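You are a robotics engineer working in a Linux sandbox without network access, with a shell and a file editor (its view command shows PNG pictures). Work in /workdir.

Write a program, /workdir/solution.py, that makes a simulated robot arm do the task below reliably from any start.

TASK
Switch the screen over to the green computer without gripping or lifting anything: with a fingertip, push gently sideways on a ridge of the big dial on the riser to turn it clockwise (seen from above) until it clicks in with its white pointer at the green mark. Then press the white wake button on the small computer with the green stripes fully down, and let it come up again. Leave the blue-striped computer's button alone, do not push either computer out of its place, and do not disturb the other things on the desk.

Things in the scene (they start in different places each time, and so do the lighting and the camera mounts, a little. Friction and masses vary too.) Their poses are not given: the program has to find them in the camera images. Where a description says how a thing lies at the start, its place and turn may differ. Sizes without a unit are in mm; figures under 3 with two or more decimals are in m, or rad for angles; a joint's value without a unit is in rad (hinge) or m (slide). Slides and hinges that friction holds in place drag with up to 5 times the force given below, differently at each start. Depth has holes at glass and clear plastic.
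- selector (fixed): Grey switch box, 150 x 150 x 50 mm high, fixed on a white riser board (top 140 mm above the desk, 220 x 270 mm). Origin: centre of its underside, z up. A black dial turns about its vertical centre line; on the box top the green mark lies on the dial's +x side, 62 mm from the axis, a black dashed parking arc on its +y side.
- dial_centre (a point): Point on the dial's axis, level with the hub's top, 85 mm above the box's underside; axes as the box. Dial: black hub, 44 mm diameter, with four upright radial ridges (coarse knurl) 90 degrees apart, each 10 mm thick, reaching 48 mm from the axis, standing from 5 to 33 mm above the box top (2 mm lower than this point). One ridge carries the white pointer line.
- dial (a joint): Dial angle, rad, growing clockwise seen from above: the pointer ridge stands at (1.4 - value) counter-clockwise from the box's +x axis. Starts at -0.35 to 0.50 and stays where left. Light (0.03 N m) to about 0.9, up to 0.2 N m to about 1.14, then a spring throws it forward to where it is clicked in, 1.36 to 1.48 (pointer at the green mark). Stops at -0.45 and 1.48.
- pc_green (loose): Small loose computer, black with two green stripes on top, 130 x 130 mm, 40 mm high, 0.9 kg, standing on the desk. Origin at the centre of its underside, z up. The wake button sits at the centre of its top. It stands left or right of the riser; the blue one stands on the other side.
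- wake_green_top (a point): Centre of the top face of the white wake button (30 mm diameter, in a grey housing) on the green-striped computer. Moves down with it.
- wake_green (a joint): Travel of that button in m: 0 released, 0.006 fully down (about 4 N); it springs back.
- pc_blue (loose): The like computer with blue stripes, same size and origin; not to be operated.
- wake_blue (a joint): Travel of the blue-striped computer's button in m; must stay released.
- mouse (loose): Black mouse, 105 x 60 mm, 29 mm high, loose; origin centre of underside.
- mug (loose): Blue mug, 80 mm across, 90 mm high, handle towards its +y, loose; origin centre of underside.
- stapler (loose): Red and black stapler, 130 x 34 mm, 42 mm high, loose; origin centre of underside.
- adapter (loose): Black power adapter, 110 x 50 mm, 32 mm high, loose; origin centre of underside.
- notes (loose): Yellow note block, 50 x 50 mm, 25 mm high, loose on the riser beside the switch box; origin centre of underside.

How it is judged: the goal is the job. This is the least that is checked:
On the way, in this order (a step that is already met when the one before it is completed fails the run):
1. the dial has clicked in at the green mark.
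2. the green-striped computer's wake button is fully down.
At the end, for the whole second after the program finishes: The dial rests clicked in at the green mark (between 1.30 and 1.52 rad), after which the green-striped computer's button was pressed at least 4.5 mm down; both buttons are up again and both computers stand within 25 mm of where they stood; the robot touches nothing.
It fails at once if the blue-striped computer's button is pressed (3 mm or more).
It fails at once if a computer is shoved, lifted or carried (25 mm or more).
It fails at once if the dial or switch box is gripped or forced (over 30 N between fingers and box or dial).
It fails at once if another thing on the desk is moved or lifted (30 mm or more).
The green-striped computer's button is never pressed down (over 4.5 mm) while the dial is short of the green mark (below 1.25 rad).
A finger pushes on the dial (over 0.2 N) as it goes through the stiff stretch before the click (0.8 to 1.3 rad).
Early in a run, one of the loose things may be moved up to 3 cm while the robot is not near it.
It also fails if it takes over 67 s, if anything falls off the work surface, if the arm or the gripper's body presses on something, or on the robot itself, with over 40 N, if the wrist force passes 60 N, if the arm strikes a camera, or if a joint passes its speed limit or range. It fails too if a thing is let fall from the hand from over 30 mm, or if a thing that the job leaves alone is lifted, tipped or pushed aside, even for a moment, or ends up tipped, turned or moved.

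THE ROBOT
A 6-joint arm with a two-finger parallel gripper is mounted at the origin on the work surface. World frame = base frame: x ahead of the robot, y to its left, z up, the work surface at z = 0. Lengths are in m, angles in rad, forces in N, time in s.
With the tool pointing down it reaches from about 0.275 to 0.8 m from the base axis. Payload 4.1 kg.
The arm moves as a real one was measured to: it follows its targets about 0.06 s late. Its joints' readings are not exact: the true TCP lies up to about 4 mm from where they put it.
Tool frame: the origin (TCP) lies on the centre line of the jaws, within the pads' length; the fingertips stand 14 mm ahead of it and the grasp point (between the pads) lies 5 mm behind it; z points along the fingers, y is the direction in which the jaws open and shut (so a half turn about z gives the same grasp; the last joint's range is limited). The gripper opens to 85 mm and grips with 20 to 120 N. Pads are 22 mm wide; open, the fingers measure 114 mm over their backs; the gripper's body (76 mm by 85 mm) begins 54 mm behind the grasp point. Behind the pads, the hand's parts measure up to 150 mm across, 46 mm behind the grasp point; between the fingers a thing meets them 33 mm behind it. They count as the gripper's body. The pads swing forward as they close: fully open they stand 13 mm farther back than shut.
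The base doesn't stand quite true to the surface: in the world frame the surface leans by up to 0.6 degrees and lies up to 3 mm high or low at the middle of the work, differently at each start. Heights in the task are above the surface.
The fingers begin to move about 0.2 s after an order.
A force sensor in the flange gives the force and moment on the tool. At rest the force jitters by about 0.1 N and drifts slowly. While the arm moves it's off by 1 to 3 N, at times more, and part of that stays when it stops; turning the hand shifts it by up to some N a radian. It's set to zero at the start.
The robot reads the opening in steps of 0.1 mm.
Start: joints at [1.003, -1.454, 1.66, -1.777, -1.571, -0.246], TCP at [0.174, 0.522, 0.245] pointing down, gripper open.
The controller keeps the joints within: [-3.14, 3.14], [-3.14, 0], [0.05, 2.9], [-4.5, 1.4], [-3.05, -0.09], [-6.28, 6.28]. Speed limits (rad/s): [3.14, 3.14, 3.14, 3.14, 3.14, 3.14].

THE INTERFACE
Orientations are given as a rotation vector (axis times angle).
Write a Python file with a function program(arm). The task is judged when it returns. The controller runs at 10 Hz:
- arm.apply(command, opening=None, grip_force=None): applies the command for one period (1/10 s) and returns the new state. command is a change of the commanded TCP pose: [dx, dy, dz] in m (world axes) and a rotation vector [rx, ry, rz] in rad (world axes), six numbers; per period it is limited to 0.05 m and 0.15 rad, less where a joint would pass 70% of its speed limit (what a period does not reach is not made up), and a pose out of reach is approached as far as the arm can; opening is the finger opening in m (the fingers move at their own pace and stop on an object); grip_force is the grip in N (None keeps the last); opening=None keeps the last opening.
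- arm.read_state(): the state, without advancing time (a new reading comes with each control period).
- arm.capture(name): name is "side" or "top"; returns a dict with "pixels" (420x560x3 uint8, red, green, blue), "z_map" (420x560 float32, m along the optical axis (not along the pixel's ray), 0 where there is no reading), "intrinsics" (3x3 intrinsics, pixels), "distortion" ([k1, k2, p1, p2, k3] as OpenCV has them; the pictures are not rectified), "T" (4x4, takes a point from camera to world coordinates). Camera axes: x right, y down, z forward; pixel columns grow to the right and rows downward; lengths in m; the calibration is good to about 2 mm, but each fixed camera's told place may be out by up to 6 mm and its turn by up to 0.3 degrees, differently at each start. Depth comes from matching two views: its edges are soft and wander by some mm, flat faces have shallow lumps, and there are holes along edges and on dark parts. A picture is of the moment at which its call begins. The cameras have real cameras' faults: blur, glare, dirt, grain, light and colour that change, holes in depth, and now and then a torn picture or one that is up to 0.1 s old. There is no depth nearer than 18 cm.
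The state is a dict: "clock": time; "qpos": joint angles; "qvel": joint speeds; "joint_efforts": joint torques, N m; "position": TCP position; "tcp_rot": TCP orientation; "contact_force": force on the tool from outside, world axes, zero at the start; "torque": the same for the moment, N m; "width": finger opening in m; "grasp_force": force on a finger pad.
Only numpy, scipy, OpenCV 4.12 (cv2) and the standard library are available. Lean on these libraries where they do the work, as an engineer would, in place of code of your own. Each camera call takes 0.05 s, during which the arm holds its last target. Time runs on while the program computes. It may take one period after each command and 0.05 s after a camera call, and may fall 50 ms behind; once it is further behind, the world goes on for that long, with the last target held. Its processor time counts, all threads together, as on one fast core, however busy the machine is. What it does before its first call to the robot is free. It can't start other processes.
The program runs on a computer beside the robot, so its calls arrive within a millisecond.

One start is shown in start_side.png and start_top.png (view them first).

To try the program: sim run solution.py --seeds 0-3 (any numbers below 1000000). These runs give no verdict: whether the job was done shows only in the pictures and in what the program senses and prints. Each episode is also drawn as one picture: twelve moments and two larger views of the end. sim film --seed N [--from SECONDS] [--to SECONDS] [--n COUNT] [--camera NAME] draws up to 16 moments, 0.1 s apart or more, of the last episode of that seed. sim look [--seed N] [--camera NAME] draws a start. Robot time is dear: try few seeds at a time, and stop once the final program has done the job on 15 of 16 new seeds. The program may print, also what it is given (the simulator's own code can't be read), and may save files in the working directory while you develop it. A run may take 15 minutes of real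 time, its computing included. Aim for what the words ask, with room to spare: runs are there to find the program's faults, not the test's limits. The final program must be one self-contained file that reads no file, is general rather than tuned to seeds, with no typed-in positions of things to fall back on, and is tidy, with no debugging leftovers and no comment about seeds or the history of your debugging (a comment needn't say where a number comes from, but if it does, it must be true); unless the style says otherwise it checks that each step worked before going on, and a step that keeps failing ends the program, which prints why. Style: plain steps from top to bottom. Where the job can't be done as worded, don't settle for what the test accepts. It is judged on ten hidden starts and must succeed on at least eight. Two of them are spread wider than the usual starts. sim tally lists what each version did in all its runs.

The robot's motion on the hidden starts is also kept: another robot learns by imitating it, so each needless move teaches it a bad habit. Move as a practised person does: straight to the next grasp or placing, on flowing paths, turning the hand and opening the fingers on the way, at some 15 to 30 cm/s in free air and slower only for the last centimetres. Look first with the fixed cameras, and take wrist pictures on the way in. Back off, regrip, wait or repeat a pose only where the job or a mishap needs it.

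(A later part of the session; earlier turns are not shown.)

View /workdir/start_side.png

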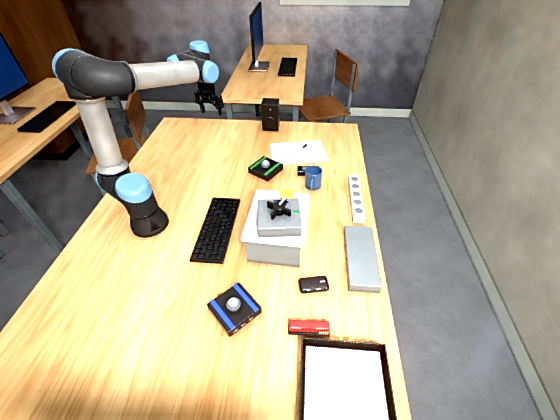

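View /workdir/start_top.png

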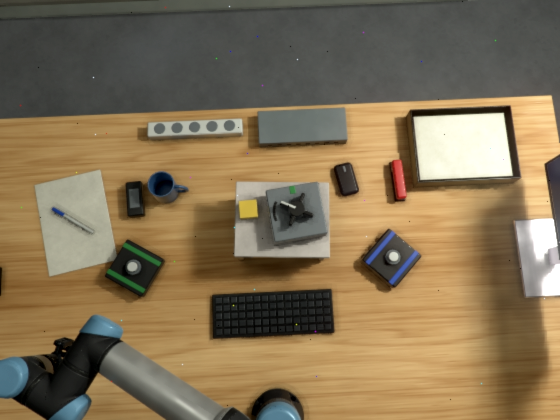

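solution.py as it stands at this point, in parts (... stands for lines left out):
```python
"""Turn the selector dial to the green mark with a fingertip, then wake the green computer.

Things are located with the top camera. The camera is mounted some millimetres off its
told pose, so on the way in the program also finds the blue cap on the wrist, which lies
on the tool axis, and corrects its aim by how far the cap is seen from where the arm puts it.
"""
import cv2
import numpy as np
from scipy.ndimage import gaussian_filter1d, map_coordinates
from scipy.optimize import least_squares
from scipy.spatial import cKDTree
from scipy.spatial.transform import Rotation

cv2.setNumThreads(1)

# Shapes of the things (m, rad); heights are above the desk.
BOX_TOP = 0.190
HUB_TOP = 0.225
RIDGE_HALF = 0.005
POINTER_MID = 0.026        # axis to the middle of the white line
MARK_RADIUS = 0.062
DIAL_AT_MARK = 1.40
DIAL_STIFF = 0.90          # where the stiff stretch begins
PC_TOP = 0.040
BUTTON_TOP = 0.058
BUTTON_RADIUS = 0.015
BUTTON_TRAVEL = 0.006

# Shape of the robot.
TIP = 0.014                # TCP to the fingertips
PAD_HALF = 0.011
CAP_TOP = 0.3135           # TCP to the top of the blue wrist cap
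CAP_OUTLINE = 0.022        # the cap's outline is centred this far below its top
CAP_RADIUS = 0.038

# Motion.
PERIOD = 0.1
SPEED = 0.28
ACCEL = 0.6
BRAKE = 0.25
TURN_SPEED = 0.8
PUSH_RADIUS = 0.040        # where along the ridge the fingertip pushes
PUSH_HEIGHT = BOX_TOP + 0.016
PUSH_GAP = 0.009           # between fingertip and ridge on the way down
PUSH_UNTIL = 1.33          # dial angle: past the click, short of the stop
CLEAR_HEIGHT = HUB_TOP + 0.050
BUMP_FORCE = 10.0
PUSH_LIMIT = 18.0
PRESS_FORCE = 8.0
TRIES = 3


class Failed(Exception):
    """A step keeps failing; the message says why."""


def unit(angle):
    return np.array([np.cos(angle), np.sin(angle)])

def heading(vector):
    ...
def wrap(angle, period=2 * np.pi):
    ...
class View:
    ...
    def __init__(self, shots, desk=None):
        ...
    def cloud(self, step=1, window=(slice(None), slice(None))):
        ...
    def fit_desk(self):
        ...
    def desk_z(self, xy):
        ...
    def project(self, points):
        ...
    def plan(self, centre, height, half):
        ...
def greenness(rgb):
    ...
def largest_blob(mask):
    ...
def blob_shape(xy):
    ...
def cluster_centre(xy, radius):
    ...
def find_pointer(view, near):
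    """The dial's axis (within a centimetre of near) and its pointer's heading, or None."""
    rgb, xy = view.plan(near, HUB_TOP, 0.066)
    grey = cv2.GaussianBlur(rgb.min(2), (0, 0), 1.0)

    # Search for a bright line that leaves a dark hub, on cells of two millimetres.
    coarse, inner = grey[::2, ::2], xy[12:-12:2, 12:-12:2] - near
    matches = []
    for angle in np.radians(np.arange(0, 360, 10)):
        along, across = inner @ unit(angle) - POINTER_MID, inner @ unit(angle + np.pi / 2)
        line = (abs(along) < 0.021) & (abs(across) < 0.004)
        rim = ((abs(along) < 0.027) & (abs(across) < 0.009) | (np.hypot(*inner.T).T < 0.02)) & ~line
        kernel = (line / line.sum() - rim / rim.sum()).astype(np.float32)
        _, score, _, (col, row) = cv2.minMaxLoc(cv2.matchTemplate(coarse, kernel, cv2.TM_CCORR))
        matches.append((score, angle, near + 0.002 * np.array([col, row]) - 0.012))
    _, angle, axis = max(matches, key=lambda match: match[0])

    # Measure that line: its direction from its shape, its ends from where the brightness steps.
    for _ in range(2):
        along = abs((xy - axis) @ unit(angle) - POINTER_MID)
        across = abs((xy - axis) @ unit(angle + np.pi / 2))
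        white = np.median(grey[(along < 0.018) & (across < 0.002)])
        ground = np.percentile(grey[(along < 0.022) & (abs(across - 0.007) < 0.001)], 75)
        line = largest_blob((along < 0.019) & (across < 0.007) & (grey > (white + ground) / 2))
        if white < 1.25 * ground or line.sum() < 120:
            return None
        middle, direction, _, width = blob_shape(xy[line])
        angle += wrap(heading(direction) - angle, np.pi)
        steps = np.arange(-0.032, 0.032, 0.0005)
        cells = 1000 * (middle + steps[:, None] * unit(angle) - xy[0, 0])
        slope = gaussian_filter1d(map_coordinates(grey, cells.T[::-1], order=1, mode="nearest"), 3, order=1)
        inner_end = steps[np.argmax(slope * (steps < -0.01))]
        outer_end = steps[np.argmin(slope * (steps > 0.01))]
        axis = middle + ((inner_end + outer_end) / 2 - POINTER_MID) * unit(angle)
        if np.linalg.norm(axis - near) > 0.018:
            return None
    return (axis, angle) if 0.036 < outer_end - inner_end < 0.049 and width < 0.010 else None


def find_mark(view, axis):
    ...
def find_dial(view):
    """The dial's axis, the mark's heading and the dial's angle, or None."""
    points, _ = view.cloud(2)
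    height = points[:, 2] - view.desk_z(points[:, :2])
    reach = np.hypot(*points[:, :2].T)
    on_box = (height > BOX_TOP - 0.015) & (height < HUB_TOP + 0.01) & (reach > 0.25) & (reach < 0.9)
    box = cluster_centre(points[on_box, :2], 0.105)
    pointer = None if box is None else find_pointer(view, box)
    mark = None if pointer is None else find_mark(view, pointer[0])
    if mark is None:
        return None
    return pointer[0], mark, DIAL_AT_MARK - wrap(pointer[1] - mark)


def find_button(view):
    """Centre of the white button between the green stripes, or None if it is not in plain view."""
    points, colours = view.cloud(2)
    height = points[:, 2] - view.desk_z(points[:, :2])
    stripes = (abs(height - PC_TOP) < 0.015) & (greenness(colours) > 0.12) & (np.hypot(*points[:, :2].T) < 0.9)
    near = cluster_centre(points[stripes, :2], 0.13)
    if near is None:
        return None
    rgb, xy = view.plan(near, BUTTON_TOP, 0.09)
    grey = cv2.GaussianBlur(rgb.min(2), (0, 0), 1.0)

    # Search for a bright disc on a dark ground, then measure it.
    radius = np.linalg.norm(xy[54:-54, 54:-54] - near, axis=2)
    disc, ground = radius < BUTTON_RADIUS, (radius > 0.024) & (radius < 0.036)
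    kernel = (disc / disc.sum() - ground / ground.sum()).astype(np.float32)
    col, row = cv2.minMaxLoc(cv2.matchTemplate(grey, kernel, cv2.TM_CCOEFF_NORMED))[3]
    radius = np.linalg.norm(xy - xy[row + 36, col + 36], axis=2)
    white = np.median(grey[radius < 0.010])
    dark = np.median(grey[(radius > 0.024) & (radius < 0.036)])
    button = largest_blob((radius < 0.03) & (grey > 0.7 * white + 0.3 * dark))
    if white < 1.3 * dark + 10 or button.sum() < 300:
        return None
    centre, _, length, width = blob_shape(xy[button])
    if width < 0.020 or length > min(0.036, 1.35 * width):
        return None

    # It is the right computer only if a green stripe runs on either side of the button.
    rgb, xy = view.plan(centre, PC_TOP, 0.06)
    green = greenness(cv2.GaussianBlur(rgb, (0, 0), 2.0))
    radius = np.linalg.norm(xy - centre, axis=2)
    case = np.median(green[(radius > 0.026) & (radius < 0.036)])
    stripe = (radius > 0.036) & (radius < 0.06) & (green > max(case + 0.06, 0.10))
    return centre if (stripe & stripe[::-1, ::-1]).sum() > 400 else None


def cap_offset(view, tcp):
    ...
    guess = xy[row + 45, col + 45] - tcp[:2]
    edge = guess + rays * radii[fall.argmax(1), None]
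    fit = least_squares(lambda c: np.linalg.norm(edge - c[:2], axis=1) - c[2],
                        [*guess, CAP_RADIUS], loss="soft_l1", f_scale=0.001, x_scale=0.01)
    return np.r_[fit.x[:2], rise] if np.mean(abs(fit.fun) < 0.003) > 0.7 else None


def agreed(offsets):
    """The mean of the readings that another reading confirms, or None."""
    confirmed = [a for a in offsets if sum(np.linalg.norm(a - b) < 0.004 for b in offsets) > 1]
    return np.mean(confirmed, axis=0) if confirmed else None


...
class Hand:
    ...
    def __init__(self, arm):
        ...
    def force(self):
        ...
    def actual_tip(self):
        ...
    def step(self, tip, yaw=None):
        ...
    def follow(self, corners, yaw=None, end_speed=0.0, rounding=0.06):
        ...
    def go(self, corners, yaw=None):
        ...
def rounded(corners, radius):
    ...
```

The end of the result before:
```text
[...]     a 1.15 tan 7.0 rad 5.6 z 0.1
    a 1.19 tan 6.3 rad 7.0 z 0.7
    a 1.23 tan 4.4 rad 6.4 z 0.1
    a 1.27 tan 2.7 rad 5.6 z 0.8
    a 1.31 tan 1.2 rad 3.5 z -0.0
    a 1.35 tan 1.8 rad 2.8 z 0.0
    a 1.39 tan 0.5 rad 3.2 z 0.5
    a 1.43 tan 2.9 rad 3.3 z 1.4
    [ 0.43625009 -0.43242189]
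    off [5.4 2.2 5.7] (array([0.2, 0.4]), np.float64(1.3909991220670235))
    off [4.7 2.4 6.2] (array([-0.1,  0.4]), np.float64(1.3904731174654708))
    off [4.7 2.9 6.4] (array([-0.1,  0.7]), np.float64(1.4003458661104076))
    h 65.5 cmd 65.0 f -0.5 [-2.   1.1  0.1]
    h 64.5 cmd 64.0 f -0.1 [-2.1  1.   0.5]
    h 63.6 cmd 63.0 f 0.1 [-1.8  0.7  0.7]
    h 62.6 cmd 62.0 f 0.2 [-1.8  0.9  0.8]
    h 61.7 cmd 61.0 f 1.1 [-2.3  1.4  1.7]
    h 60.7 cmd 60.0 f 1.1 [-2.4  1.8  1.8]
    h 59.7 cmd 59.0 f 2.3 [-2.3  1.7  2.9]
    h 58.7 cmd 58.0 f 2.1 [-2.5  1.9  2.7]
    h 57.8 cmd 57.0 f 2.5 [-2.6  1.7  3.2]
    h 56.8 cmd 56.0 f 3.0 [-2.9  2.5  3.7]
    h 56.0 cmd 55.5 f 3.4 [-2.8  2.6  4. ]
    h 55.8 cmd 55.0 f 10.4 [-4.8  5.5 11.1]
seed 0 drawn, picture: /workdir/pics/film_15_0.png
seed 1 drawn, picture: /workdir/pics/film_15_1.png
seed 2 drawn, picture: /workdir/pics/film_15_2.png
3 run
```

```bash
cd /workdir; sim film --seed 0 --from 3.6 --to 12.6 --n 16 --camera side; cat > df.py <<'E'
import pickle,glob,sys,cv2,numpy as np
fs=sorted(glob.glob('data3/*.pkl'))[-int(sys.argv[1]):]
R=[]
for f in fs:
    L=[l for l in pickle.load(open(f,'rb')) if l[0]=='c' and l[1]=='top']
    a,b=[cv2.cvtColor(l[2]['pixels'],cv2.COLOR_RGB2GRAY).astype('f4') for l in (L[0],L[-1])]
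    b*=np.median(a/(b+1));R.append(np.clip(np.dstack([a,a,b]),0,255).astype('u1')[90:350])
while len(R)%3:R.append(R[0]*0)
cv2.imwrite('pics/a.png',np.vstack([np.hstack(R[i:i+3]) for i in range(0,len(R),3)]))
E
python3 df.py 3; ls pics
```

View /workdir/pics/a.png

View /workdir/pics/film_15_0.png

```text
picture: /workdir/pics/part_0_0.png
a.png
b.png
film_12_1.png
film_12_2.png
film_12_3.png
film_12_4.png
film_15_0.png
film_15_1.png
film_15_2.png
look_1.png
part_0_0.png
```

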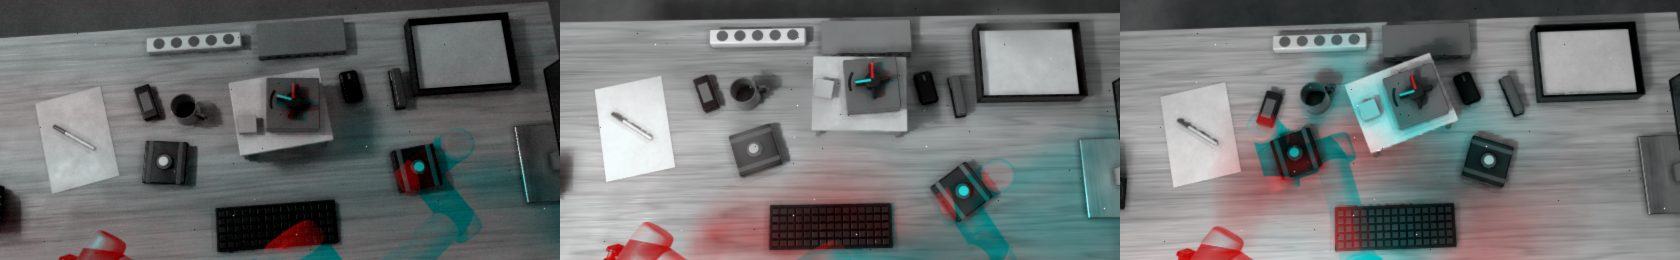

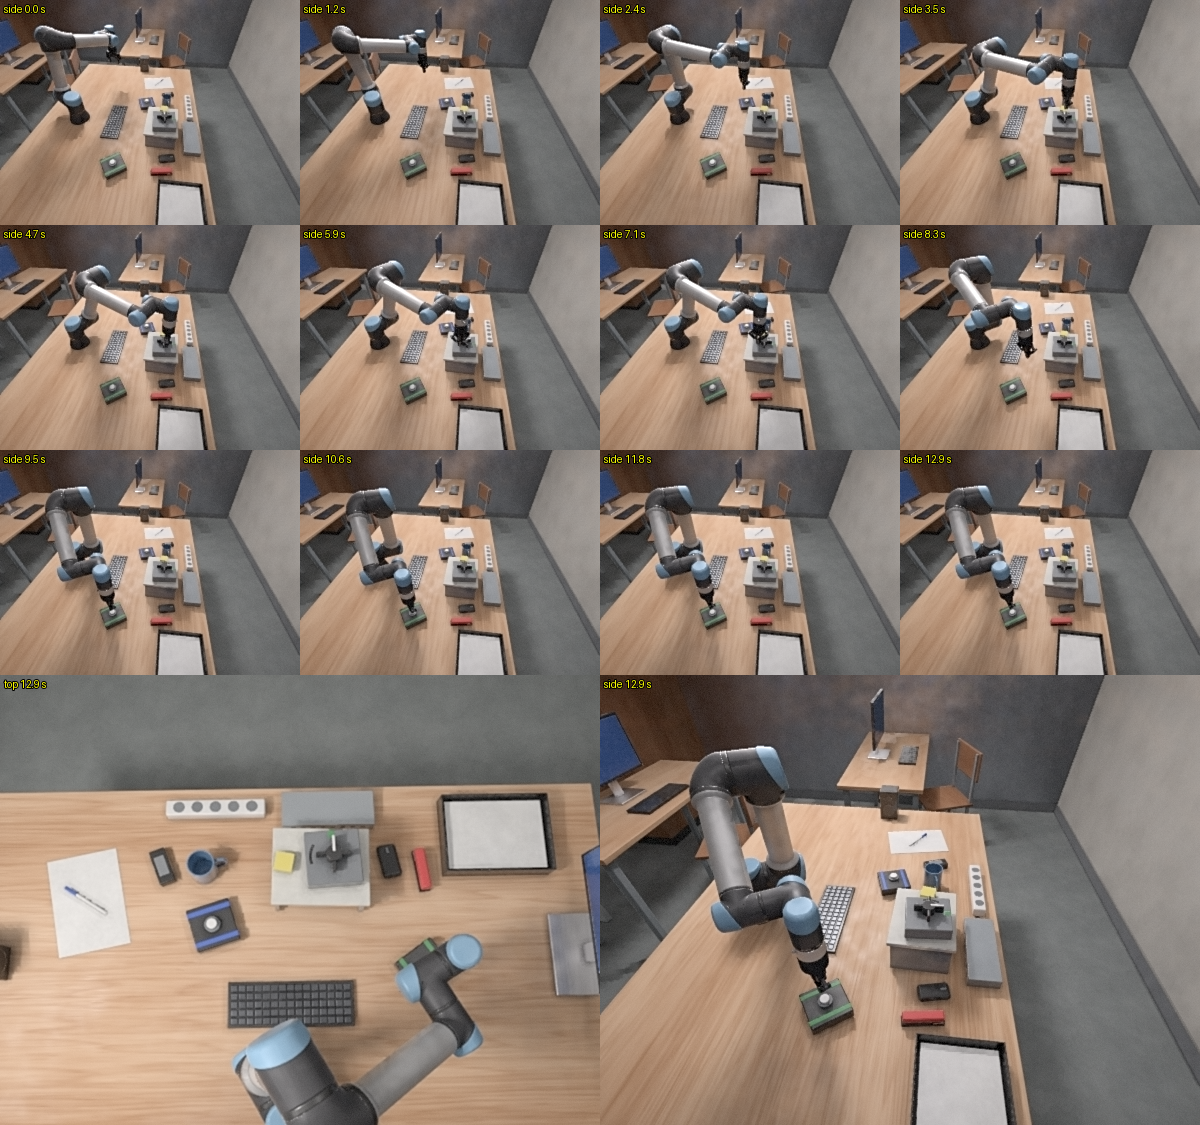

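```bash
cd /workdir; python3 - <<'E'
s=open('lib.py').read()
a=s.index('# Shapes of the things');b=s.index('class Failed')
s=s[:a]+'''# Shapes of the things (m, rad); heights are above the desk.
BOX_TOP = 0.190
HUB_TOP = 0.225
RIDGE_HALF = 0.005
POINTER_MID = 0.026        # from the axis to the middle of the white line
MARK_RADIUS = 0.062
DIAL_AT_MARK = 1.40
DIAL_CLICKED = 1.32        # least angle accepted as clicked in
PC_TOP = 0.040
BUTTON_TOP = 0.063
BUTTON_RADIUS = 0.015

# Shape of the robot.
TIP = 0.014                # from the TCP to the fingertips
PAD_HALF = 0.011
CAP_TOP = 0.3135           # from the TCP to the top of the blue wrist cap
CAP_OUTLINE = 0.022        # the cap's outline is centred this far below its top
CAP_RADIUS = 0.038

# Motion (m, rad, s, N).
PERIOD = 0.1
SPEED = 0.28
ACCEL = 0.6
BRAKE = 0.25
TURN_SPEED = 0.8
CLEAR_HEIGHT = HUB_TOP + 0.055
CRUISE_HEIGHT = BOX_TOP + 0.020
PUSH_HEIGHT = BOX_TOP + 0.016
PUSH_RADIUS = 0.040        # where along the ridge the fingertip pushes
PUSH_LEAD = 0.32           # the fingertip comes down this angle behind the ridge
PUSH_UNTIL = 1.37          # dial angle: past the click, short of the stop
BUMP_FORCE = 10.0          # a sudden change of force that means something is in the way
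SPRING_FORCE = 1.8         # least force of the button's spring late in its travel
BOTTOM_FORCE = 7.0         # well above the spring's force: the button is on its stop
TRIES = 3


'''+s[b:]
s=s.replace('''import cv2
import numpy''','''from collections import namedtuple

import cv2
import numpy''')
s=s.replace('''class Failed''','''Dial = namedtuple("Dial", "axis mark angle")


class Failed''')
s=s.replace("return pointer[0], mark, DIAL_AT_MARK - wrap(pointer[1] - mark)","return Dial(pointer[0], mark, DIAL_AT_MARK - wrap(pointer[1] - mark))")
s=s.replace("(np.hypot(*inner.T).T < 0.02)","(np.linalg.norm(inner, axis=2) < 0.02)")
s=s.replace('''        rim = ((abs(along) < 0.027) & (abs(across) < 0.009) | (np.linalg.norm(inner, axis=2) < 0.02)) & ~line
''','''        rim = ((abs(along) < 0.027) & (abs(across) < 0.009) | hub) & ~line
''').replace("    matches = []\n","    hub = np.linalg.norm(inner, axis=2) < 0.02\n    matches = []\n")
s=s.replace('''    stripes = (abs(height - PC_TOP) < 0.015) & (greenness(colours) > 0.12) & (np.hypot(*points[:, :2].T) < 0.9)
''','''    in_reach = np.hypot(*points[:, :2].T) < 0.9
    stripes = (abs(height - PC_TOP) < 0.015) & (greenness(colours) > 0.12) & in_reach
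''')
a=s.index('def agreed')
s=s[:a]+'''def confirmed(readings):
    """The mean of the readings that another reading bears out, or None."""
    good = [a for a in readings if sum(np.linalg.norm(a - b) < 0.004 for b in readings) > 1]
    return np.mean(good, axis=0) if good else None


class Eyes:
    """The two cameras. All places are given in the top camera's frame."""

    def __init__(self, arm):
        self.arm = arm
        self.first = {name: View([arm.capture(name) for _ in range(3)]) for name in ("top", "side")}
        self.button, from_side = (find_button(self.first[name]) for name in ("top", "side"))
        self.shift = {"top": np.zeros(2)}
        if self.button is not None and from_side is not None:
            self.shift["side"] = self.button - from_side

    def look(self, name="top", shots=1):
        return View([self.arm.capture(name) for _ in range(shots)], self.first[name].desk)

    def above(self, xy, height):
        return np.r_[xy, self.first["top"].desk_z(xy) + height]

    def locate_dial(self):
        for _ in range(2 * TRIES):
            dial = find_dial(self.look(shots=3))
            if dial is not None:
                return dial
        raise Failed("the dial's pointer and the green mark cannot be made out")

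    def locate_button(self):
        """Look again, for the computer may have been moved; a new place must be seen twice."""
        sightings = [] if self.button is None else [self.button]
        for name in list(self.shift) * TRIES:
            seen = find_button(self.look(name))
            if seen is not None:
                self.button = seen + self.shift[name]
                if any(np.linalg.norm(self.button - other) < 0.004 for other in sightings):
                    break
                sightings.append(self.button)
        if self.button is None:
            raise Failed("the green computer's button cannot be made out")
        return self.button


# ---------------------------------------------------------------- moving

def rounded(corners, radius=0.06):
    """Closely spaced points along a polyline whose corners are cut by curves."""
    t = np.linspace(0, 1, 40)[1:, None]
    path = [corners[:1]]
    for before, corner, after in zip(corners, corners[1:], corners[2:]):
        enter, leave = (corner + (p - corner) * min(0.5, radius / (np.linalg.norm(p - corner) + 1e-9))
                        for p in (before, after))
        path.append(path[-1][-1] * (1 - t) + enter * t)
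        path.append(enter * (1 - t) ** 2 + 2 * corner * t * (1 - t) + leave * t ** 2)
    path.append(path[-1][-1] * (1 - t) + corners[-1] * t)
    return np.vstack(path)


class Hand:
    """Leads the shut fingertips, pointing down, along paths given in the top camera's frame."""

    def __init__(self, arm):
        self.arm = arm
        self.state = arm.read_state()
        self.target = np.array(self.state["position"])
        self.turn = Rotation.from_rotvec(self.state["tcp_rot"])
        self.tip = self.target - [0, 0, TIP]
        self.yaw = heading(self.turn.apply([0, 1, 0]))   # heading of the jaws' direction
        self.offset = np.zeros(3)                        # the camera's frame minus the arm's
        self.offset_goal = np.zeros(3)
        self.forces = [np.array(self.state["contact_force"])] * 3

    def bumped(self):
        """Goes by the change of force, since the sensor drifts as the hand turns."""
        return np.linalg.norm(self.forces[-1] - self.forces[-3]) > BUMP_FORCE

    def nearest_yaw(self, direction):
        return self.yaw + wrap(direction - self.yaw, np.pi)

    def step(self, tip, yaw):
        """Command one period; a new camera offset is eased in."""
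        self.tip, self.yaw = np.array(tip), yaw
        self.offset = self.offset + np.clip(self.offset_goal - self.offset, -0.003, 0.003)
        target = self.tip - self.offset + [0, 0, TIP]
        turn = Rotation.from_euler("xz", [np.pi, yaw + np.pi / 2])
        command = np.r_[target - self.target, (turn * self.turn.inv()).as_rotvec()]
        self.state = self.arm.apply(command, opening=0.0, grip_force=20)
        self.target, self.turn = target, turn
        self.forces.append(np.array(self.state["contact_force"]))

    def follow(self, corners, yaw, end_speed=0.01):
        """Flow past the corners to the last one, turning to yaw. Yields the way still to go."""
        path = rounded(np.array([self.tip, *corners]))
        way = np.r_[0, np.cumsum(np.linalg.norm(np.diff(path, axis=0), axis=1))]
        speed = np.sqrt(np.minimum(2 * ACCEL * way + 0.01 ** 2, 2 * BRAKE * (way[-1] - way) + end_speed ** 2))
        speed = np.minimum(speed, SPEED)
        clock = np.r_[0, np.cumsum(2 * np.diff(way) / (speed[1:] + speed[:-1]))]
        first_yaw, swing = self.yaw, yaw - self.yaw
        still = 3                                        # periods without turning at either end
        count = int(max(clock[-1] / PERIOD, abs(swing) / TURN_SPEED / PERIOD + 2 * still)) + 1
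        for i in range(1, count + 1):
            done = np.interp(clock[-1] * i / count, clock, way)
            share = np.clip((i - still) / (count - 2 * still), 0, 1)
            self.step([np.interp(done, way, column) for column in path.T],
                      first_yaw + swing * share ** 2 * (3 - 2 * share))
            yield way[-1] - done

    def go(self, corners):
        for _ in self.follow(corners, self.yaw):
            pass


# ---------------------------------------------------------------- the steps

def approach(hand, eyes, corners, yaw):
    """Move in, correcting the aim by the wrist cap on the way.

    Returns the pictures taken, or None if the hand met something.
    """
    views, offsets = [], []
    picture_at = [0.23, 0.16, 0.11]
    for left in hand.follow(corners, yaw, end_speed=0.02):
        if left < 0.04 and hand.bumped():
            return None
        due = left < picture_at[len(views)] if len(views) < len(picture_at) else confirmed(offsets) is None
        if due and left > 0.04:
            views.append(eyes.look())
            offset = cap_offset(views[-1], np.array(hand.state["position"]))
            if offset is not None:
                offsets.append(offset)
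            if confirmed(offsets) is not None:
                hand.offset_goal = confirmed(offsets)
    if confirmed(offsets) is None:
        print("The wrist cap was not made out; the aim is left as it was.")
    return views


def turn_dial(hand, eyes, dial):
    """Come down behind the ridge opposite the pointer and push it round, the pad flat on its side.

    Returns False if the hand met something on the way down.
    """
    def ridge(angle):
        return dial.mark + DIAL_AT_MARK - angle + np.pi

    def fingertip(angle):
        along, across = unit(ridge(angle)), unit(ridge(angle) + np.pi / 2)
        return eyes.above(dial.axis + PUSH_RADIUS * along + (RIDGE_HALF + PAD_HALF) * across, PUSH_HEIGHT)

    angle = dial.angle - PUSH_LEAD
    corners = [eyes.above(fingertip(angle)[:2], CLEAR_HEIGHT), fingertip(angle)]
    if approach(hand, eyes, corners, hand.nearest_yaw(ridge(angle))) is None:
        return False
    stride = 0.0
    while angle < PUSH_UNTIL and not hand.bumped():
        # Brisk where the dial is light, slow through the stiff stretch and the click.
        stride = min(stride + 0.06, np.interp(angle, [0.7, 0.9, 1.2, PUSH_UNTIL], [0.12, 0.06, 0.05, 0.025]))
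        angle = min(angle + stride, PUSH_UNTIL)
        hand.step(fingertip(angle), hand.nearest_yaw(ridge(angle)))
    return True


def go_to_button(hand, eyes, dial):
    """Rise, and come down just above the button with the hand's narrow side to the riser."""
    button = eyes.locate_button()
    rise = [eyes.above(hand.tip[:2], CLEAR_HEIGHT)] if hand.tip[2] < CLEAR_HEIGHT - 0.03 else []
    corners = rise + [eyes.above(button, CRUISE_HEIGHT), eyes.above(button, BUTTON_TOP + 0.008)]
    views = approach(hand, eyes, corners, hand.nearest_yaw(heading(dial.axis - button) + np.pi / 2))
    if views is None:
        hand.go([hand.tip + [0, 0, 0.05]])
        raise Failed("the hand met something above the button")
    return views


def pointer_at_mark(eyes, dial, views):
    """Whether the pictures from the way, or failing that new ones, show the dial clicked in."""
    for attempt in range(TRIES):
        pointer = find_pointer(views.pop() if views and attempt < TRIES - 1 else eyes.look(), dial.axis)
        if pointer is not None and np.linalg.norm(pointer[0] - dial.axis) < 0.004:
            return DIAL_AT_MARK - wrap(pointer[1] - dial.mark) > DIAL_CLICKED
    return False


def stand_aside(hand, eyes, dial):
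    """Rise and move beside the riser, on the hand's side, so that the top camera sees the dial."""
    side = np.sign(wrap(heading(hand.tip) - heading(dial.axis))) or 1
    aside = 0.5 * unit(heading(dial.axis) + side * 0.85)
    hand.go([eyes.above(hand.tip[:2], CLEAR_HEIGHT), eyes.above(aside, CLEAR_HEIGHT)])


def press_button(hand, eyes):
    """Press down to a hard stop. Returns whether the button's spring was felt on the way there."""
    lowest = eyes.above(hand.tip[:2], PC_TOP + 0.006)[2]
    heights, loads = [], []
    load = 0.0
    while load < BOTTOM_FORCE:
        if hand.tip[2] < lowest:
            return False
        hand.step(hand.tip - [0, 0, 0.0012 if load < 2.5 else 0.0006], hand.yaw)
        heights.append(hand.state["position"][2])
        loads.append(hand.forces[-1][2])
        free = np.median(loads[:3])
        load = loads[-1] - min(free, loads[0] + 1.0)
    above_stop = np.array(heights) - heights[-1]
    spring = np.array(loads)[(above_stop > 0.0007) & (above_stop < 0.003)] - free
    return len(spring) > 0 and np.median(spring) > SPRING_FORCE


def switch_over(arm):
    hand, eyes = Hand(arm), Eyes(arm)

    # 1. Turn the dial; on the way to the button, see that it has clicked in.
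    dial = find_dial(eyes.first["top"]) or eyes.locate_dial()
    for _ in range(TRIES):
        if turn_dial(hand, eyes, dial) and pointer_at_mark(eyes, dial, go_to_button(hand, eyes, dial)):
            break
        print("The pointer was not seen at the green mark; looking again.")
        stand_aside(hand, eyes, dial)
        dial = eyes.locate_dial()
        if dial.angle > DIAL_CLICKED:
            go_to_button(hand, eyes, dial)
            break
    else:
        raise Failed("the dial does not click in at the green mark")

    # 2. Press the button fully down.
    for tries_left in reversed(range(TRIES)):
        if press_button(hand, eyes):
            break
        print("The button was not felt to go fully down.")
        hand.go([eyes.above(hand.tip[:2], CLEAR_HEIGHT), eyes.above(dial.axis, CLEAR_HEIGHT)])
        if not tries_left:
            raise Failed("the button does not go fully down")
        go_to_button(hand, eyes, dial)

    # 3. Let it come up, and leave the hand clear.
    hand.go([hand.tip + [0, 0, 0.05]])


def program(arm):
    try:
        switch_over(arm)
        print("Done: the dial is at the green mark and the green computer's button was pressed.")
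    except Failed as why:
        print(f"Stopped: {why}.")
'''
open('solution.py','w').write(s)
E
cat > dbg.py <<'E'

_fp,_fb,_co,_pb,_td=find_pointer,find_button,cap_offset,press_button,turn_dial
_dial=[]
def turn_dial(h,e,d):
    _dial[:]=[d];print('dial',d.axis.round(4),round(d.mark,3),round(d.angle,3));r=_td(h,e,d)
    F=np.array(h.forces[-24:]);print('t',h.state['clock'],'end a, max dF',np.linalg.norm(F[2:]-F[:-2],axis=1).max().round(1));return r
def find_pointer(v,n):
    p=_fp(v,n)
    if _dial: print('ptr',p and (((p[0]-n)*1e3).round(1),round(1.4-wrap(p[1]-_dial[0].mark),3)))
    return p
def find_button(v):
    b=_fb(v);print('btn','top' if v.T[2,3]>1.3 else 'side',None if b is None else b.round(4),end='; ');return b
def cap_offset(v,t):
    o=_co(v,t);print('cap',None if o is None else (o*1e3).round(1),end='; ');return o
def press_button(h,e):
    n=len(h.forces);r=_pb(h,e);F=np.array(h.forces[n:])[:,2];print('press',r,(F-np.median(F[:3])).round(1),'stop h',round(1e3*(h.state['position'][2]-TIP+h.offset[2]-e.above(h.tip[:2],0)[2]),1));return r
E
cat solution.py dbg.py rec.py > e.py; sim run e.py --seeds 4-9; python3 df.py 6
```

View /workdir/pics/a.png

```text
seed 4: ran (12.9 s)
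  peaks (forces smoothed over 0.04 s; joint_speed as a share of its limit): {'wrist_N': 8.3, 'joint_speed': 0.39}
  printed:
    btn top [0.4182 0.288 ]; btn side None; dial [ 0.6734 -0.1529] -0.179 0.447
    cap [-15.3  12.3  -5.7]; cap [-3.2 -2.4 -8.3]; cap [-4.4 -1.3 -6. ]; t 6.25 end a, max dF 4.9
    btn top [0.418 0.288]; cap [-3.2 -2.  -6.6]; cap [-3.7 -2.2 -5. ]; cap [-3.1 -1.5 -7.4]; ptr (array([-0.1,  0.3]), np.float64(1.344))
    press True [ 0.2  0.  -0.1  0.1  0.7  1.7  1.9  2.7  3.5  3.4  3.4  7.7] stop h 59.6
    Done: the dial is at the green mark and the green computer's button was pressed.
seed 5: ran (12.7 s)
  peaks (forces smoothed over 0.04 s; joint_speed as a share of its limit): {'wrist_N': 17.98, 'joint_speed': 0.39}
  printed:
    btn top [ 0.3855 -0.2884]; btn side [ 0.3881 -0.2917]; dial [0.5642 0.0942] -0.064 -0.102
    cap [-1.8 -2.2  7.5]; cap [-2.8 -2.5  7.7]; cap [-3.  -1.5  5.5]; t 5.85 end a, max dF 4.9
    btn top [ 0.3855 -0.2884]; cap [-4.1  1.9  4.9]; cap [-4.7  3.   5.8]; cap [-4.2  3.4  4.9]; ptr (array([0.2, 0.7]), np.float64(1.35))
    press True [ 0.  -0.1  0.4  0.3  0.5 -0.2 -0.1  0.5 -0.1  0.3 -0.1  1.6  1.9  2.3
      3.2  3.4  6.8 16.5] stop h 52.0
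    Done: the dial is at the green mark and the green computer's button was pressed.
seed 6: ran (29.0 s, 0.05 s of it while the program computed)
  peaks (forces smoothed over 0.04 s; joint_speed as a share of its limit): {'wrist_N': 9.52, 'joint_speed': 0.39}
  printed:
    btn top [ 0.3041 -0.3237]; btn side [ 0.3088 -0.3184]; dial [ 0.5876 -0.0798] -0.125 -0.25
    cap [-5.5 -2.3  5.1]; cap [-15.   12.8   2.8]; cap [-3.7 -1.   4. ]; t 6.45 end a, max dF 5.3
    btn top [ 0.3042 -0.3237]; cap [-4.4 -0.2  6.9]; cap [-3.6  0.3  6.7]; cap [-2.8  0.7  7.4]; ptr (array([-0.5,  0.5]), np.float64(1.315))
    The pointer was not seen at the green mark; looking again.
    ptr (array([1.9, 2. ]), np.float64(1.319))
    dial [ 0.5874 -0.0792] -0.148 1.295
    cap [-3.4 -0.   5.5]; cap [-2.9  0.2  5.4]; cap [-3.9 -1.1  7.1]; t 14.65 end a, max dF 3.7
    btn top [ 0.3041 -0.3237]; cap [-4.3 -0.3  6.1]; cap [-3.4  0.7  8. ]; cap [-2.8  0.5  7. ]; ptr (array([-0.3,  0. ]), np.float64(1.301))
    The pointer was not seen at the green mark; looking again.
    ptr (array([1.2, 0. ]), np.float64(1.302))
    dial [ 0.5873 -0.0793] -0.139 1.312
    cap [-3.3 -0.2  4.5]; cap [-3.1  0.2  6.6]; cap [-4.  -1.3  6.7]; t 22.85 end a, max dF 2.7
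    btn top [ 0.3042 -0.3237]; cap [-4.4 -0.1  5.9]; cap [ 8.  11.7 14.4]; cap [-2.8  0.5  7.8]; ptr (array([-0.2, -0.1]), np.float64(1.308))
    The pointer was not seen at the green mark; looking again.
    ptr (array([2.6, 0.4]), np.float64(1.3))
    Stopped: the dial does not click in at the green mark.
seed 7: ran (12.4 s)
  peaks (forces smoothed over 0.04 s; joint_speed as a share of its limit): {'wrist_N': 15.03, 'joint_speed': 0.4}
  printed:
    btn top [0.4064 0.3666]; btn side None; dial [0.6023 0.0754] -0.249 -0.195
    cap [-2.  -1.3  0.1]; cap [-2.4 -1.1  0.2]; cap [-2.1 -2.1  1.8]; t 6.05 end a, max dF 4.4
    btn top [0.4065 0.3665]; cap [-1.2 -3.5 -1. ]; cap [-2.6 -3.6  1.7]; cap [-2.2 -3.4 -0.1]; ptr (array([ 0. , -0.2]), np.float64(1.327))
    press True [ 0.1  0.  -0.  -0.2  0.   0.   1.3  2.   2.3  2.8  3.6  3.5  3.5  5.9
     14.2] stop h 56.9
    Done: the dial is at the green mark and the green computer's button was pressed.
seed 8: ran (12.67 s, 0.07 s of it while the program computed)
  peaks (forces smoothed over 0.04 s; joint_speed as a share of its limit): {'wrist_N': 13.17, 'joint_speed': 0.38}
  printed:
    btn top [0.4231 0.3283]; btn side None; dial [0.5649 0.0206] 0.309 -0.204
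    cap [-0.2 -5.4  5.2]; cap [-1.6 -5.2  6.6]; cap [-2.  -4.5  5.6]; t 6.225 end a, max dF 5.1
    btn top [0.4232 0.3282]; cap [-0.3 -6.1  6.6]; cap [-0.3 -6.3  7.1]; cap [ 0.2 -6.6  6.7]; ptr (array([-0.2,  0.6]), np.float64(1.372))
    press True [ 0.   0.2 -0.4 -0.2 -0.4  0.2  0.4  1.1  1.7  2.4  2.8  3.   3.6  3.7
     12.6] stop h 56.1
    Done: the dial is at the green mark and the green computer's button was pressed.
seed 9: ran (11.75 s)
  peaks (forces smoothed over 0.04 s; joint_speed as a share of its limit): {'wrist_N': 9.25, 'joint_speed': 0.38}
  printed:
    btn top [ 0.5326 -0.2715]; btn side [ 0.5228 -0.2716]; dial [ 0.6338 -0.0229] 0.305 0.325
    cap [ 5.9  1.5 -0.8]; cap [ 7.2  1.5 -3. ]; cap [ 7.   1.5 -1.4]; t 5.95 end a, max dF 3.7
    btn top None; btn side [ 0.5228 -0.2716]; cap [6.1 1.2 0.6]; cap [6.3 3.2 0.2]; cap [ 6.3  1.9 -2.4]; ptr (array([0.3, 0.1]), np.float64(1.341))
    press True [ 0.   0.1 -0.2  0.2  0.1  1.3  1.8  2.7  3.   3.1  3.3  3.8  9.1] stop h 59.1
    Done: the dial is at the green mark and the green computer's button was pressed.
seed 4 drawn, picture: /workdir/pics/film_21_4.png
seed 5 drawn, picture: /workdir/pics/film_21_5.png
seed 6 drawn, picture: /workdir/pics/film_21_6.png
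seed 7 drawn, picture: /workdir/pics/film_21_7.png
seed 8 drawn, picture: /workdir/pics/film_21_8.png
seed 9 drawn, picture: /workdir/pics/film_21_9.png
6 run
```

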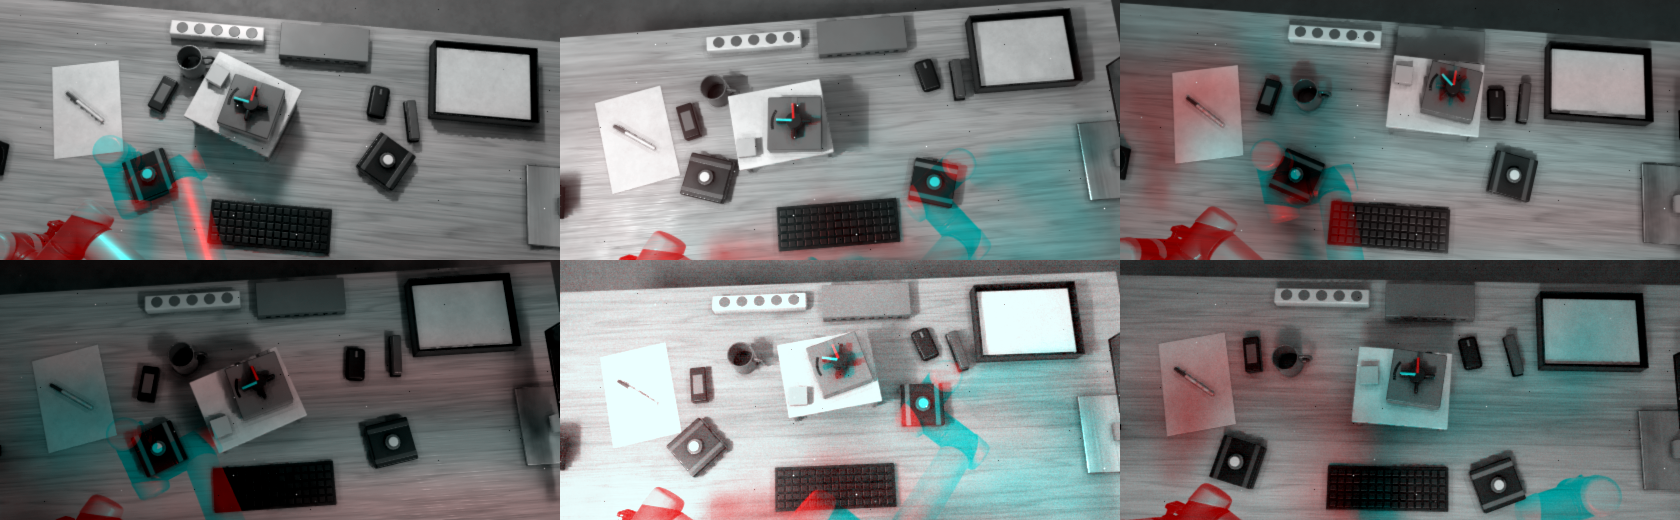

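```bash
cd /workdir; python3 - <<'E'
s=open('solution.py').read()
def r(a,b):
    global s
    assert s.count(a)==1,a
    s=s.replace(a,b)
r("DIAL_CLICKED = 1.32        # least angle accepted as clicked in","DIAL_CLICKED = 1.35        # least reading accepted as clicked in")
r("PUSH_UNTIL = 1.37          # dial angle: past the click, short of the stop","PUSH_UNTIL = 1.44          # dial angle: well into the click, short of the end stop")
r("SPRING_FORCE =","STOP_FORCE = 6.0           # the like for the dial's end stop, met slowly\nSPRING_FORCE =")
r("def bumped(self):","def bumped(self, limit=BUMP_FORCE):")
r("self.forces[-3]) > BUMP_FORCE","self.forces[-3]) > limit")
r("def turn_dial(hand, eyes, dial):","def turn_dial(hand, eyes, dial, until):")
r('''    while angle < PUSH_UNTIL and not hand.bumped():
        # Brisk where the dial is light, slow through the stiff stretch and the click.
        stride = min(stride + 0.06, np.interp(angle, [0.7, 0.9, 1.2, PUSH_UNTIL], [0.12, 0.06, 0.05, 0.025]))
        angle = min(angle + stride, PUSH_UNTIL)
''','''    while angle < until and not hand.bumped(STOP_FORCE if angle > DIAL_AT_MARK - 0.02 else BUMP_FORCE):
        # Brisk where the dial is light, slow through the stiff stretch, slowest near the end stop.
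        stride = min(stride + 0.06, np.interp(angle, [0.7, 0.9, 1.25, 1.38], [0.12, 0.06, 0.06, 0.022]))
        angle = min(angle + stride, until)
''')
r('''    for _ in range(TRIES):
        if turn_dial(hand, eyes, dial) and pointer_at_mark(eyes, dial, go_to_button(hand, eyes, dial)):
''','''    for attempt in range(TRIES):
        pushed = turn_dial(hand, eyes, dial, until=PUSH_UNTIL + 0.04 * attempt)
        if pushed and pointer_at_mark(eyes, dial, go_to_button(hand, eyes, dial)):
''')
r("PC_TOP + 0.006","PC_TOP")
r("BUTTON_TOP + 0.008","BUTTON_TOP + 0.009")
r('''        free = np.median(loads[:3])
        load = loads[-1] - min(free, loads[0] + 1.0)
''','''        free = np.median(loads[:3])
        load = loads[-1] - free
''')
open('solution.py','w').write(s)
d=open('dbg.py').read()
d=d.replace("def turn_dial(h,e,d):","def turn_dial(h,e,d,until):").replace("_td(h,e,d)","_td(h,e,d,until)").replace(".max().round(1));",".max().round(1),'tan',np.round([f[:2]@unit(heading(h.tip[:2]-d.axis)+1.2) for f in h.forces[-13:]],1));")
open('dbg.py','w').write(d)
E
cat solution.py dbg.py rec.py > e.py; sim run e.py --seeds 6,10-14; python3 df.py 6
```

View /workdir/pics/a.png

```text
seed 6: ran (13.1 s)
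  peaks (forces smoothed over 0.04 s; joint_speed as a share of its limit): {'wrist_N': 13.3, 'joint_speed': 0.39}
  printed:
    btn top [ 0.3041 -0.3237]; btn side [ 0.3088 -0.3184]; dial [ 0.5876 -0.0798] -0.125 -0.25
    cap [-5.5 -2.3  5.1]; cap [-15.   12.8   2.8]; cap [-3.7 -1.   4. ]; t 6.65 end a, max dF 5.4 tan [10.2 10.4  9.6 12.9 14.9 13.7 11.9  9.1  7.4  7.1  8.   9.7  9.4]
    btn top [ 0.3041 -0.3237]; cap [-4.4 -0.3  5.7]; cap [-3.7  0.4  7. ]; cap [-2.8  0.4  6.5]; ptr (array([-0.5,  0.5]), np.float64(1.38))
    press True [ 0.   0.  -0.2 -0.1 -0.4  0.2  0.4  0.2  1.2  2.   2.7  2.9  3.3  3.8
      3.8 13. ] stop h 56.4
    Done: the dial is at the green mark and the green computer's button was pressed.
seed 10: ran (12.8 s)
  peaks (forces smoothed over 0.04 s; joint_speed as a share of its limit): {'wrist_N': 11.07, 'joint_speed': 0.42}
  printed:
    btn top [0.4032 0.4292]; btn side None; dial [ 0.5679 -0.0469] -0.297 0.378
    cap [-1.2 -1.5 -1.3]; cap [-1.5 -2.3 -0.7]; cap [-1.6 -1.4 -1.2]; t 5.95 end a, max dF 4.2 tan [2.4 2.5 5.  6.  5.5 3.1 1.9 1.3 2.7 2.5 2.5 2.5 2. ]
    btn top [0.403  0.4293]; cap [ 1.  -1.9  0.3]; cap [  3.8 -10.    2.8]; cap [ 1.6 -3.   3.7]; ptr (array([-0.4, -0. ]), np.float64(1.437))
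    press True [-0.3  0.   0.  -0.1  0.4  0.5  1.8  1.9  2.7  3.   3.2  3.1  3.8  4.
     11.3] stop h 58.4
    Done: the dial is at the green mark and the green computer's button was pressed.
seed 11: ran (12.6 s)
  peaks (forces smoothed over 0.04 s; joint_speed as a share of its limit): {'wrist_N': 12.19, 'joint_speed': 0.4}
  printed:
    btn top [0.352  0.4179]; btn side [0.3604 0.4158]; dial [0.4743 0.0253] -0.28 -0.168
    cap [-7.7 -2.  -0.2]; cap [-7.4 -2.2  0.5]; cap [-7.5 -1.4 -0.1]; t 6.05 end a, max dF 4.3 tan [-0.4 -0.1  2.5  2.3  2.7  1.   0.1 -1.4 -1.5  1.2  1.1  0.7  0.7]
    btn top [0.3517 0.4176]; cap [-7.3 -1.6 -0.6]; cap [ -3.6 -18.1   5.7]; cap [-7.  -2.   0.7]; ptr (array([-0.2,  0.2]), np.float64(1.434))
    press True [-0.   0.1  0.   0.2 -0.1  0.2  1.8  2.6  2.9  2.5  3.3  3.6  3.8  3.6
     11.6] stop h 58.9
    Done: the dial is at the green mark and the green computer's button was pressed.
seed 12: ran (12.3 s)
  peaks (forces smoothed over 0.04 s; joint_speed as a share of its limit): {'wrist_N': 9.01, 'joint_speed': 0.39}
  printed:
    btn top [ 0.5558 -0.373 ]; btn side [ 0.5505 -0.377 ]; dial [0.6402 0.0708] 0.125 0.467
    cap [ 1.4  0.9 -2.1]; cap [ 1.6  1.  -3.5]; cap [ 1.4  0.7 -2.6]; t 5.75 end a, max dF 4.5 tan [ 1.   0.9  3.9  4.7  2.9  2.2  0.2 -0.3  1.1  1.5  1.   1.3  1.2]
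    btn top [ 0.5556 -0.3731]; cap [ 0.4  0.1 -4.4]; cap [-0.1  0.9 -4.5]; cap [ 0.1  0.8 -5.4]; ptr (array([0.4, 0.1]), np.float64(1.454))
    press True [-0.3  0.   0.   0.2 -0.1 -0.4  1.4  1.9  2.5  2.8  3.4  3.4  3.3  8.5] stop h 59.0
    Done: the dial is at the green mark and the green computer's button was pressed.
seed 13: ran (12.1 s)
  peaks (forces smoothed over 0.04 s; joint_speed as a share of its limit): {'wrist_N': 11.83, 'joint_speed': 0.46}
  printed:
    btn top [ 0.5257 -0.357 ]; btn side [ 0.5165 -0.3603]; dial [0.5444 0.0212] -0.189 0.304
    cap [3.3 1.2 5.3]; cap [2.8 1.6 2.6]; cap [2.6 1.8 3.1]; t 5.75 end a, max dF 5.4 tan [5.1 4.1 6.8 7.  7.  5.6 2.  0.3 2.9 1.8 2.4 2.1 2.4]
    btn top [ 0.5259 -0.3571]; cap [2.9 2.7 2.3]; cap [3.4 2.9 3.4]; cap [4.2 2.  0.8]; ptr (array([-0.3, -0.5]), np.float64(1.454))
    press True [ 0.2  0.  -0.3 -0.3 -0.2 -0.4 -0.3  1.2  1.5  2.3  3.3  3.5  3.8 10.8] stop h 57.9
    Done: the dial is at the green mark and the green computer's button was pressed.
seed 14: ran (12.75 s, 0.05 s of it while the program computed)
  peaks (forces smoothed over 0.04 s; joint_speed as a share of its limit): {'wrist_N': 8.8, 'joint_speed': 0.39}
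  printed:
    btn top [0.5374 0.2983]; btn side None; dial [ 0.6817 -0.0664] -0.113 0.428
    cap [-4.3  4.4  5.5]; cap [-4.4  5.3  7.1]; cap [-4.3  5.9  6.7]; t 6.2 end a, max dF 3.9 tan [2.8 2.9 3.4 6.1 7.  6.  4.6 2.6 1.3 0.8 3.1 2.2 2. ]
    btn top [0.5377 0.2984]; cap [-5.   2.7  7.5]; cap [-2.3  3.   4.6]; cap [-3.7  2.9  6.7]; ptr (array([0.3, 0.4]), np.float64(1.407))
    press True [ 0.  -0.4  0.1  0.  -0.  -0.2 -0.5 -0.1  1.3  1.3  2.2  2.8  3.   3.7
      8.3] stop h 56.5
    Done: the dial is at the green mark and the green computer's button was pressed.
seed 6 drawn, picture: /workdir/pics/film_27_6.png
seed 10 drawn, picture: /workdir/pics/film_27_10.png
seed 11 drawn, picture: /workdir/pics/film_27_11.png
seed 12 drawn, picture: /workdir/pics/film_27_12.png
seed 13 drawn, picture: /workdir/pics/film_27_13.png
seed 14 drawn, picture: /workdir/pics/film_27_14.png
6 run
```

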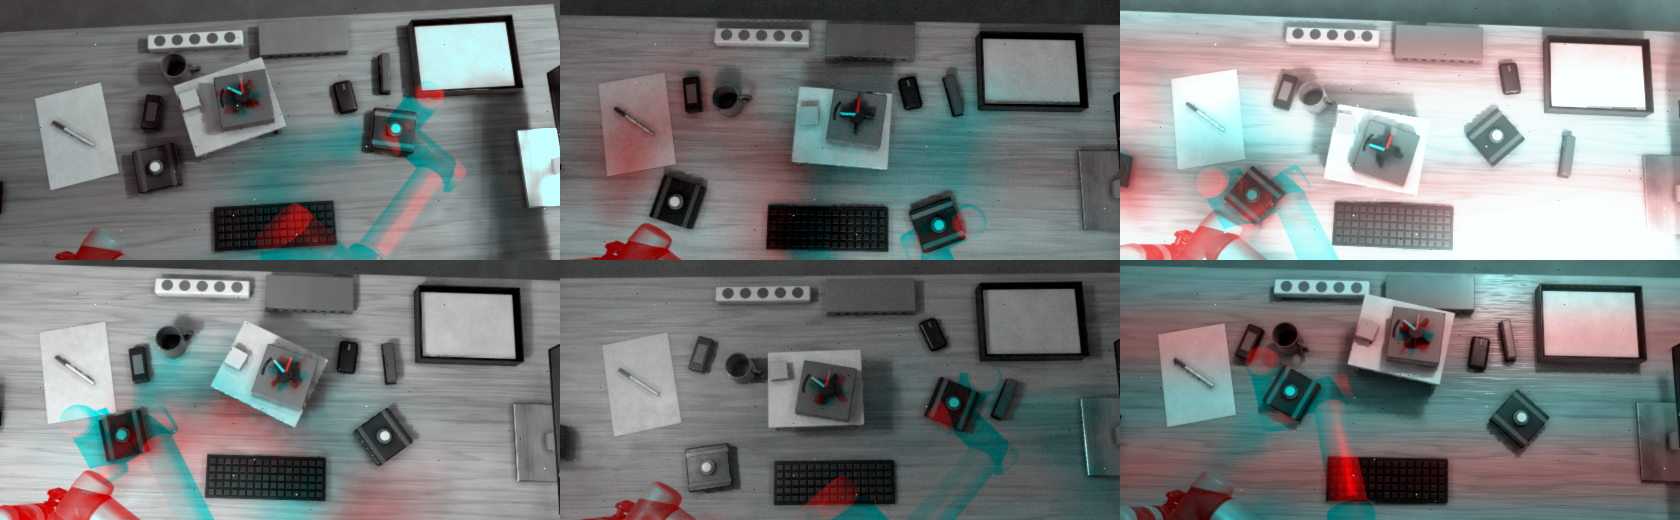

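```bash
cd /workdir; cat > t5.py <<'E'
import pickle,glob
from solution import *
rng=np.random.default_rng(0)
runs=[];seen=set()
for f in sorted(glob.glob('data3/*.pkl')):
    L=[l for l in pickle.load(open(f,'rb')) if l[0]=='c' and l[1]=='top'];k=round(L[0][2]['T'][0,3],5)
    if k not in seen: seen.add(k);runs.append(L)
def mod(c,g,veil):
    c=dict(c);c['pixels']=np.clip(c['pixels']*g+veil+rng.normal(0,2,c['pixels'].shape),0,255).astype('u1');return c
for name,g,veil in [('dark',.5,0),('bright1.4',1.4,0),('bright1.8',1.8,0),('warm',np.array([1.15,1,.82]),0),('cold',np.array([.85,1,1.18]),0),('green',np.array([.92,1.08,.92]),0),('magenta',np.array([1.08,.92,1.08]),0),('veil',.7,60)]:
    out=[]
    for L in runs:
        v0=View([l[2] for l in L[:3]]);d0=find_dial(v0);b0=find_button(v0);tcp=L[5][3]['position'];c0=cap_offset(View([L[5][2]],v0.desk),tcp)
        v=View([mod(l[2],g,veil) for l in L[:3]]);d=find_dial(v);b=find_button(v);c=cap_offset(View([mod(L[5][2],g,veil)],v0.desk),tcp)
        p=find_pointer(View([mod(L[-1][2],g,veil)],v0.desk),d0.axis)
        n=lambda a,b:np.nan if a is None or b is None else np.linalg.norm(a-b)*1e3
        out.append([n(d and d.axis,d0.axis),n(d and d.mark,d0.mark),n(b,b0),n(c,c0),n(p and p[0],d0.axis)])
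    out=np.array(out);print(name,len(out),'miss',np.isnan(out).sum(0),'max',np.nanmax(out,0).round(1))
E
python3 t5.py
cat > inj.py <<'E'

_td2=turn_dial;_n=[0,0]
def turn_dial(h,e,d,until):
    _n[0]+=1;return _td2(h,e,d,0.7 if _n[0]==1 else until)
_lb=Eyes.locate_button
def _l(self):
    _n[1]+=1;b=_lb(self);return b+([.02,.022] if _n[1]==2 else 0)
Eyes.locate_button=_l
E
cat solution.py dbg.py inj.py rec.py > e.py; sim run e.py --seeds 14
```

```text
dark 14 miss [0 0 0 0 0] max [0.3 9.4 0.2 0.5 0.6]
bright1.4 14 miss [0 0 0 3 0] max [ 2.  40.1  2.9  0.4  0.7]
bright1.8 14 miss [2 2 1 6 1] max [ 1.4 23.3  1.2  1.   0.6]
warm 14 miss [0 0 0 2 0] max [0.3 4.7 0.2 3.1 0.8]
cold 14 miss [0 0 0 0 0] max [0.4 6.  0.3 1.  0.8]
green 14 miss [0 0 7 0 0] max [0.2 6.9 0.2 0.3 0.7]
magenta 14 miss [0 0 0 0 0] max [0.2 5.2 0.2 0.5 0.8]
veil 14 miss [0 0 0 0 0] max [0.2 7.9 0.2 1.2 0.7]
seed 14: ran (22.0 s)
  peaks (forces smoothed over 0.04 s; joint_speed as a share of its limit): {'wrist_N': 15.42, 'joint_speed': 0.39}
  printed:
    btn top [0.5374 0.2983]; btn side None; dial [ 0.6817 -0.0664] -0.113 0.428
    cap [-5.2  4.4  6.7]; cap [-4.   5.1  6.2]; cap [-4.6  6.   7.8]; t 4.85 end a, max dF 3.9 tan [-1.1  1.   0.6  0.1  0.6 -0.2 -0.3  0.  -0.   0.3  2.9  3.2  2.5]
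    btn top [0.5376 0.2984]; cap [-5.1  3.3  7.8]; cap [-3.6  3.6  5.6]; cap [-3.6  2.9  6.7]; ptr (array([0.1, 0.3]), np.float64(0.695))
    The pointer was not seen at the green mark; looking again.
    ptr (array([-1.4,  0.7]), np.float64(0.693))
    dial [ 0.6818 -0.0662] -0.115 0.691
    cap [-5.2  4.9  6.2]; cap [-4.5  5.2  6.3]; cap [-4.2  5.9  6.6]; t 15.15 end a, max dF 4.0 tan [3.3 5.2 6.2 5.2 3.8 1.7 1.4 2.1 3.1 2.7 2.7 3.6 2.9]
    btn top [0.5373 0.2983]; cap [-4.3  3.4  6.7]; cap [-4.   4.   4.2]; cap [-3.4  2.   6.4]; ptr (array([-0.2, -0.3]), np.float64(1.434))
    press True [-0.2  0.   0.  -0.   0.1  0.4  0.1  0.4 -0.1  0.1  0.1  0.3  0.6  0.3
      1.4  1.9  2.3 15.1] stop h 51.7
    Done: the dial is at the green mark and the green computer's button was pressed.
seed 14 drawn, picture: /workdir/pics/film_28_14.png
1 run
```

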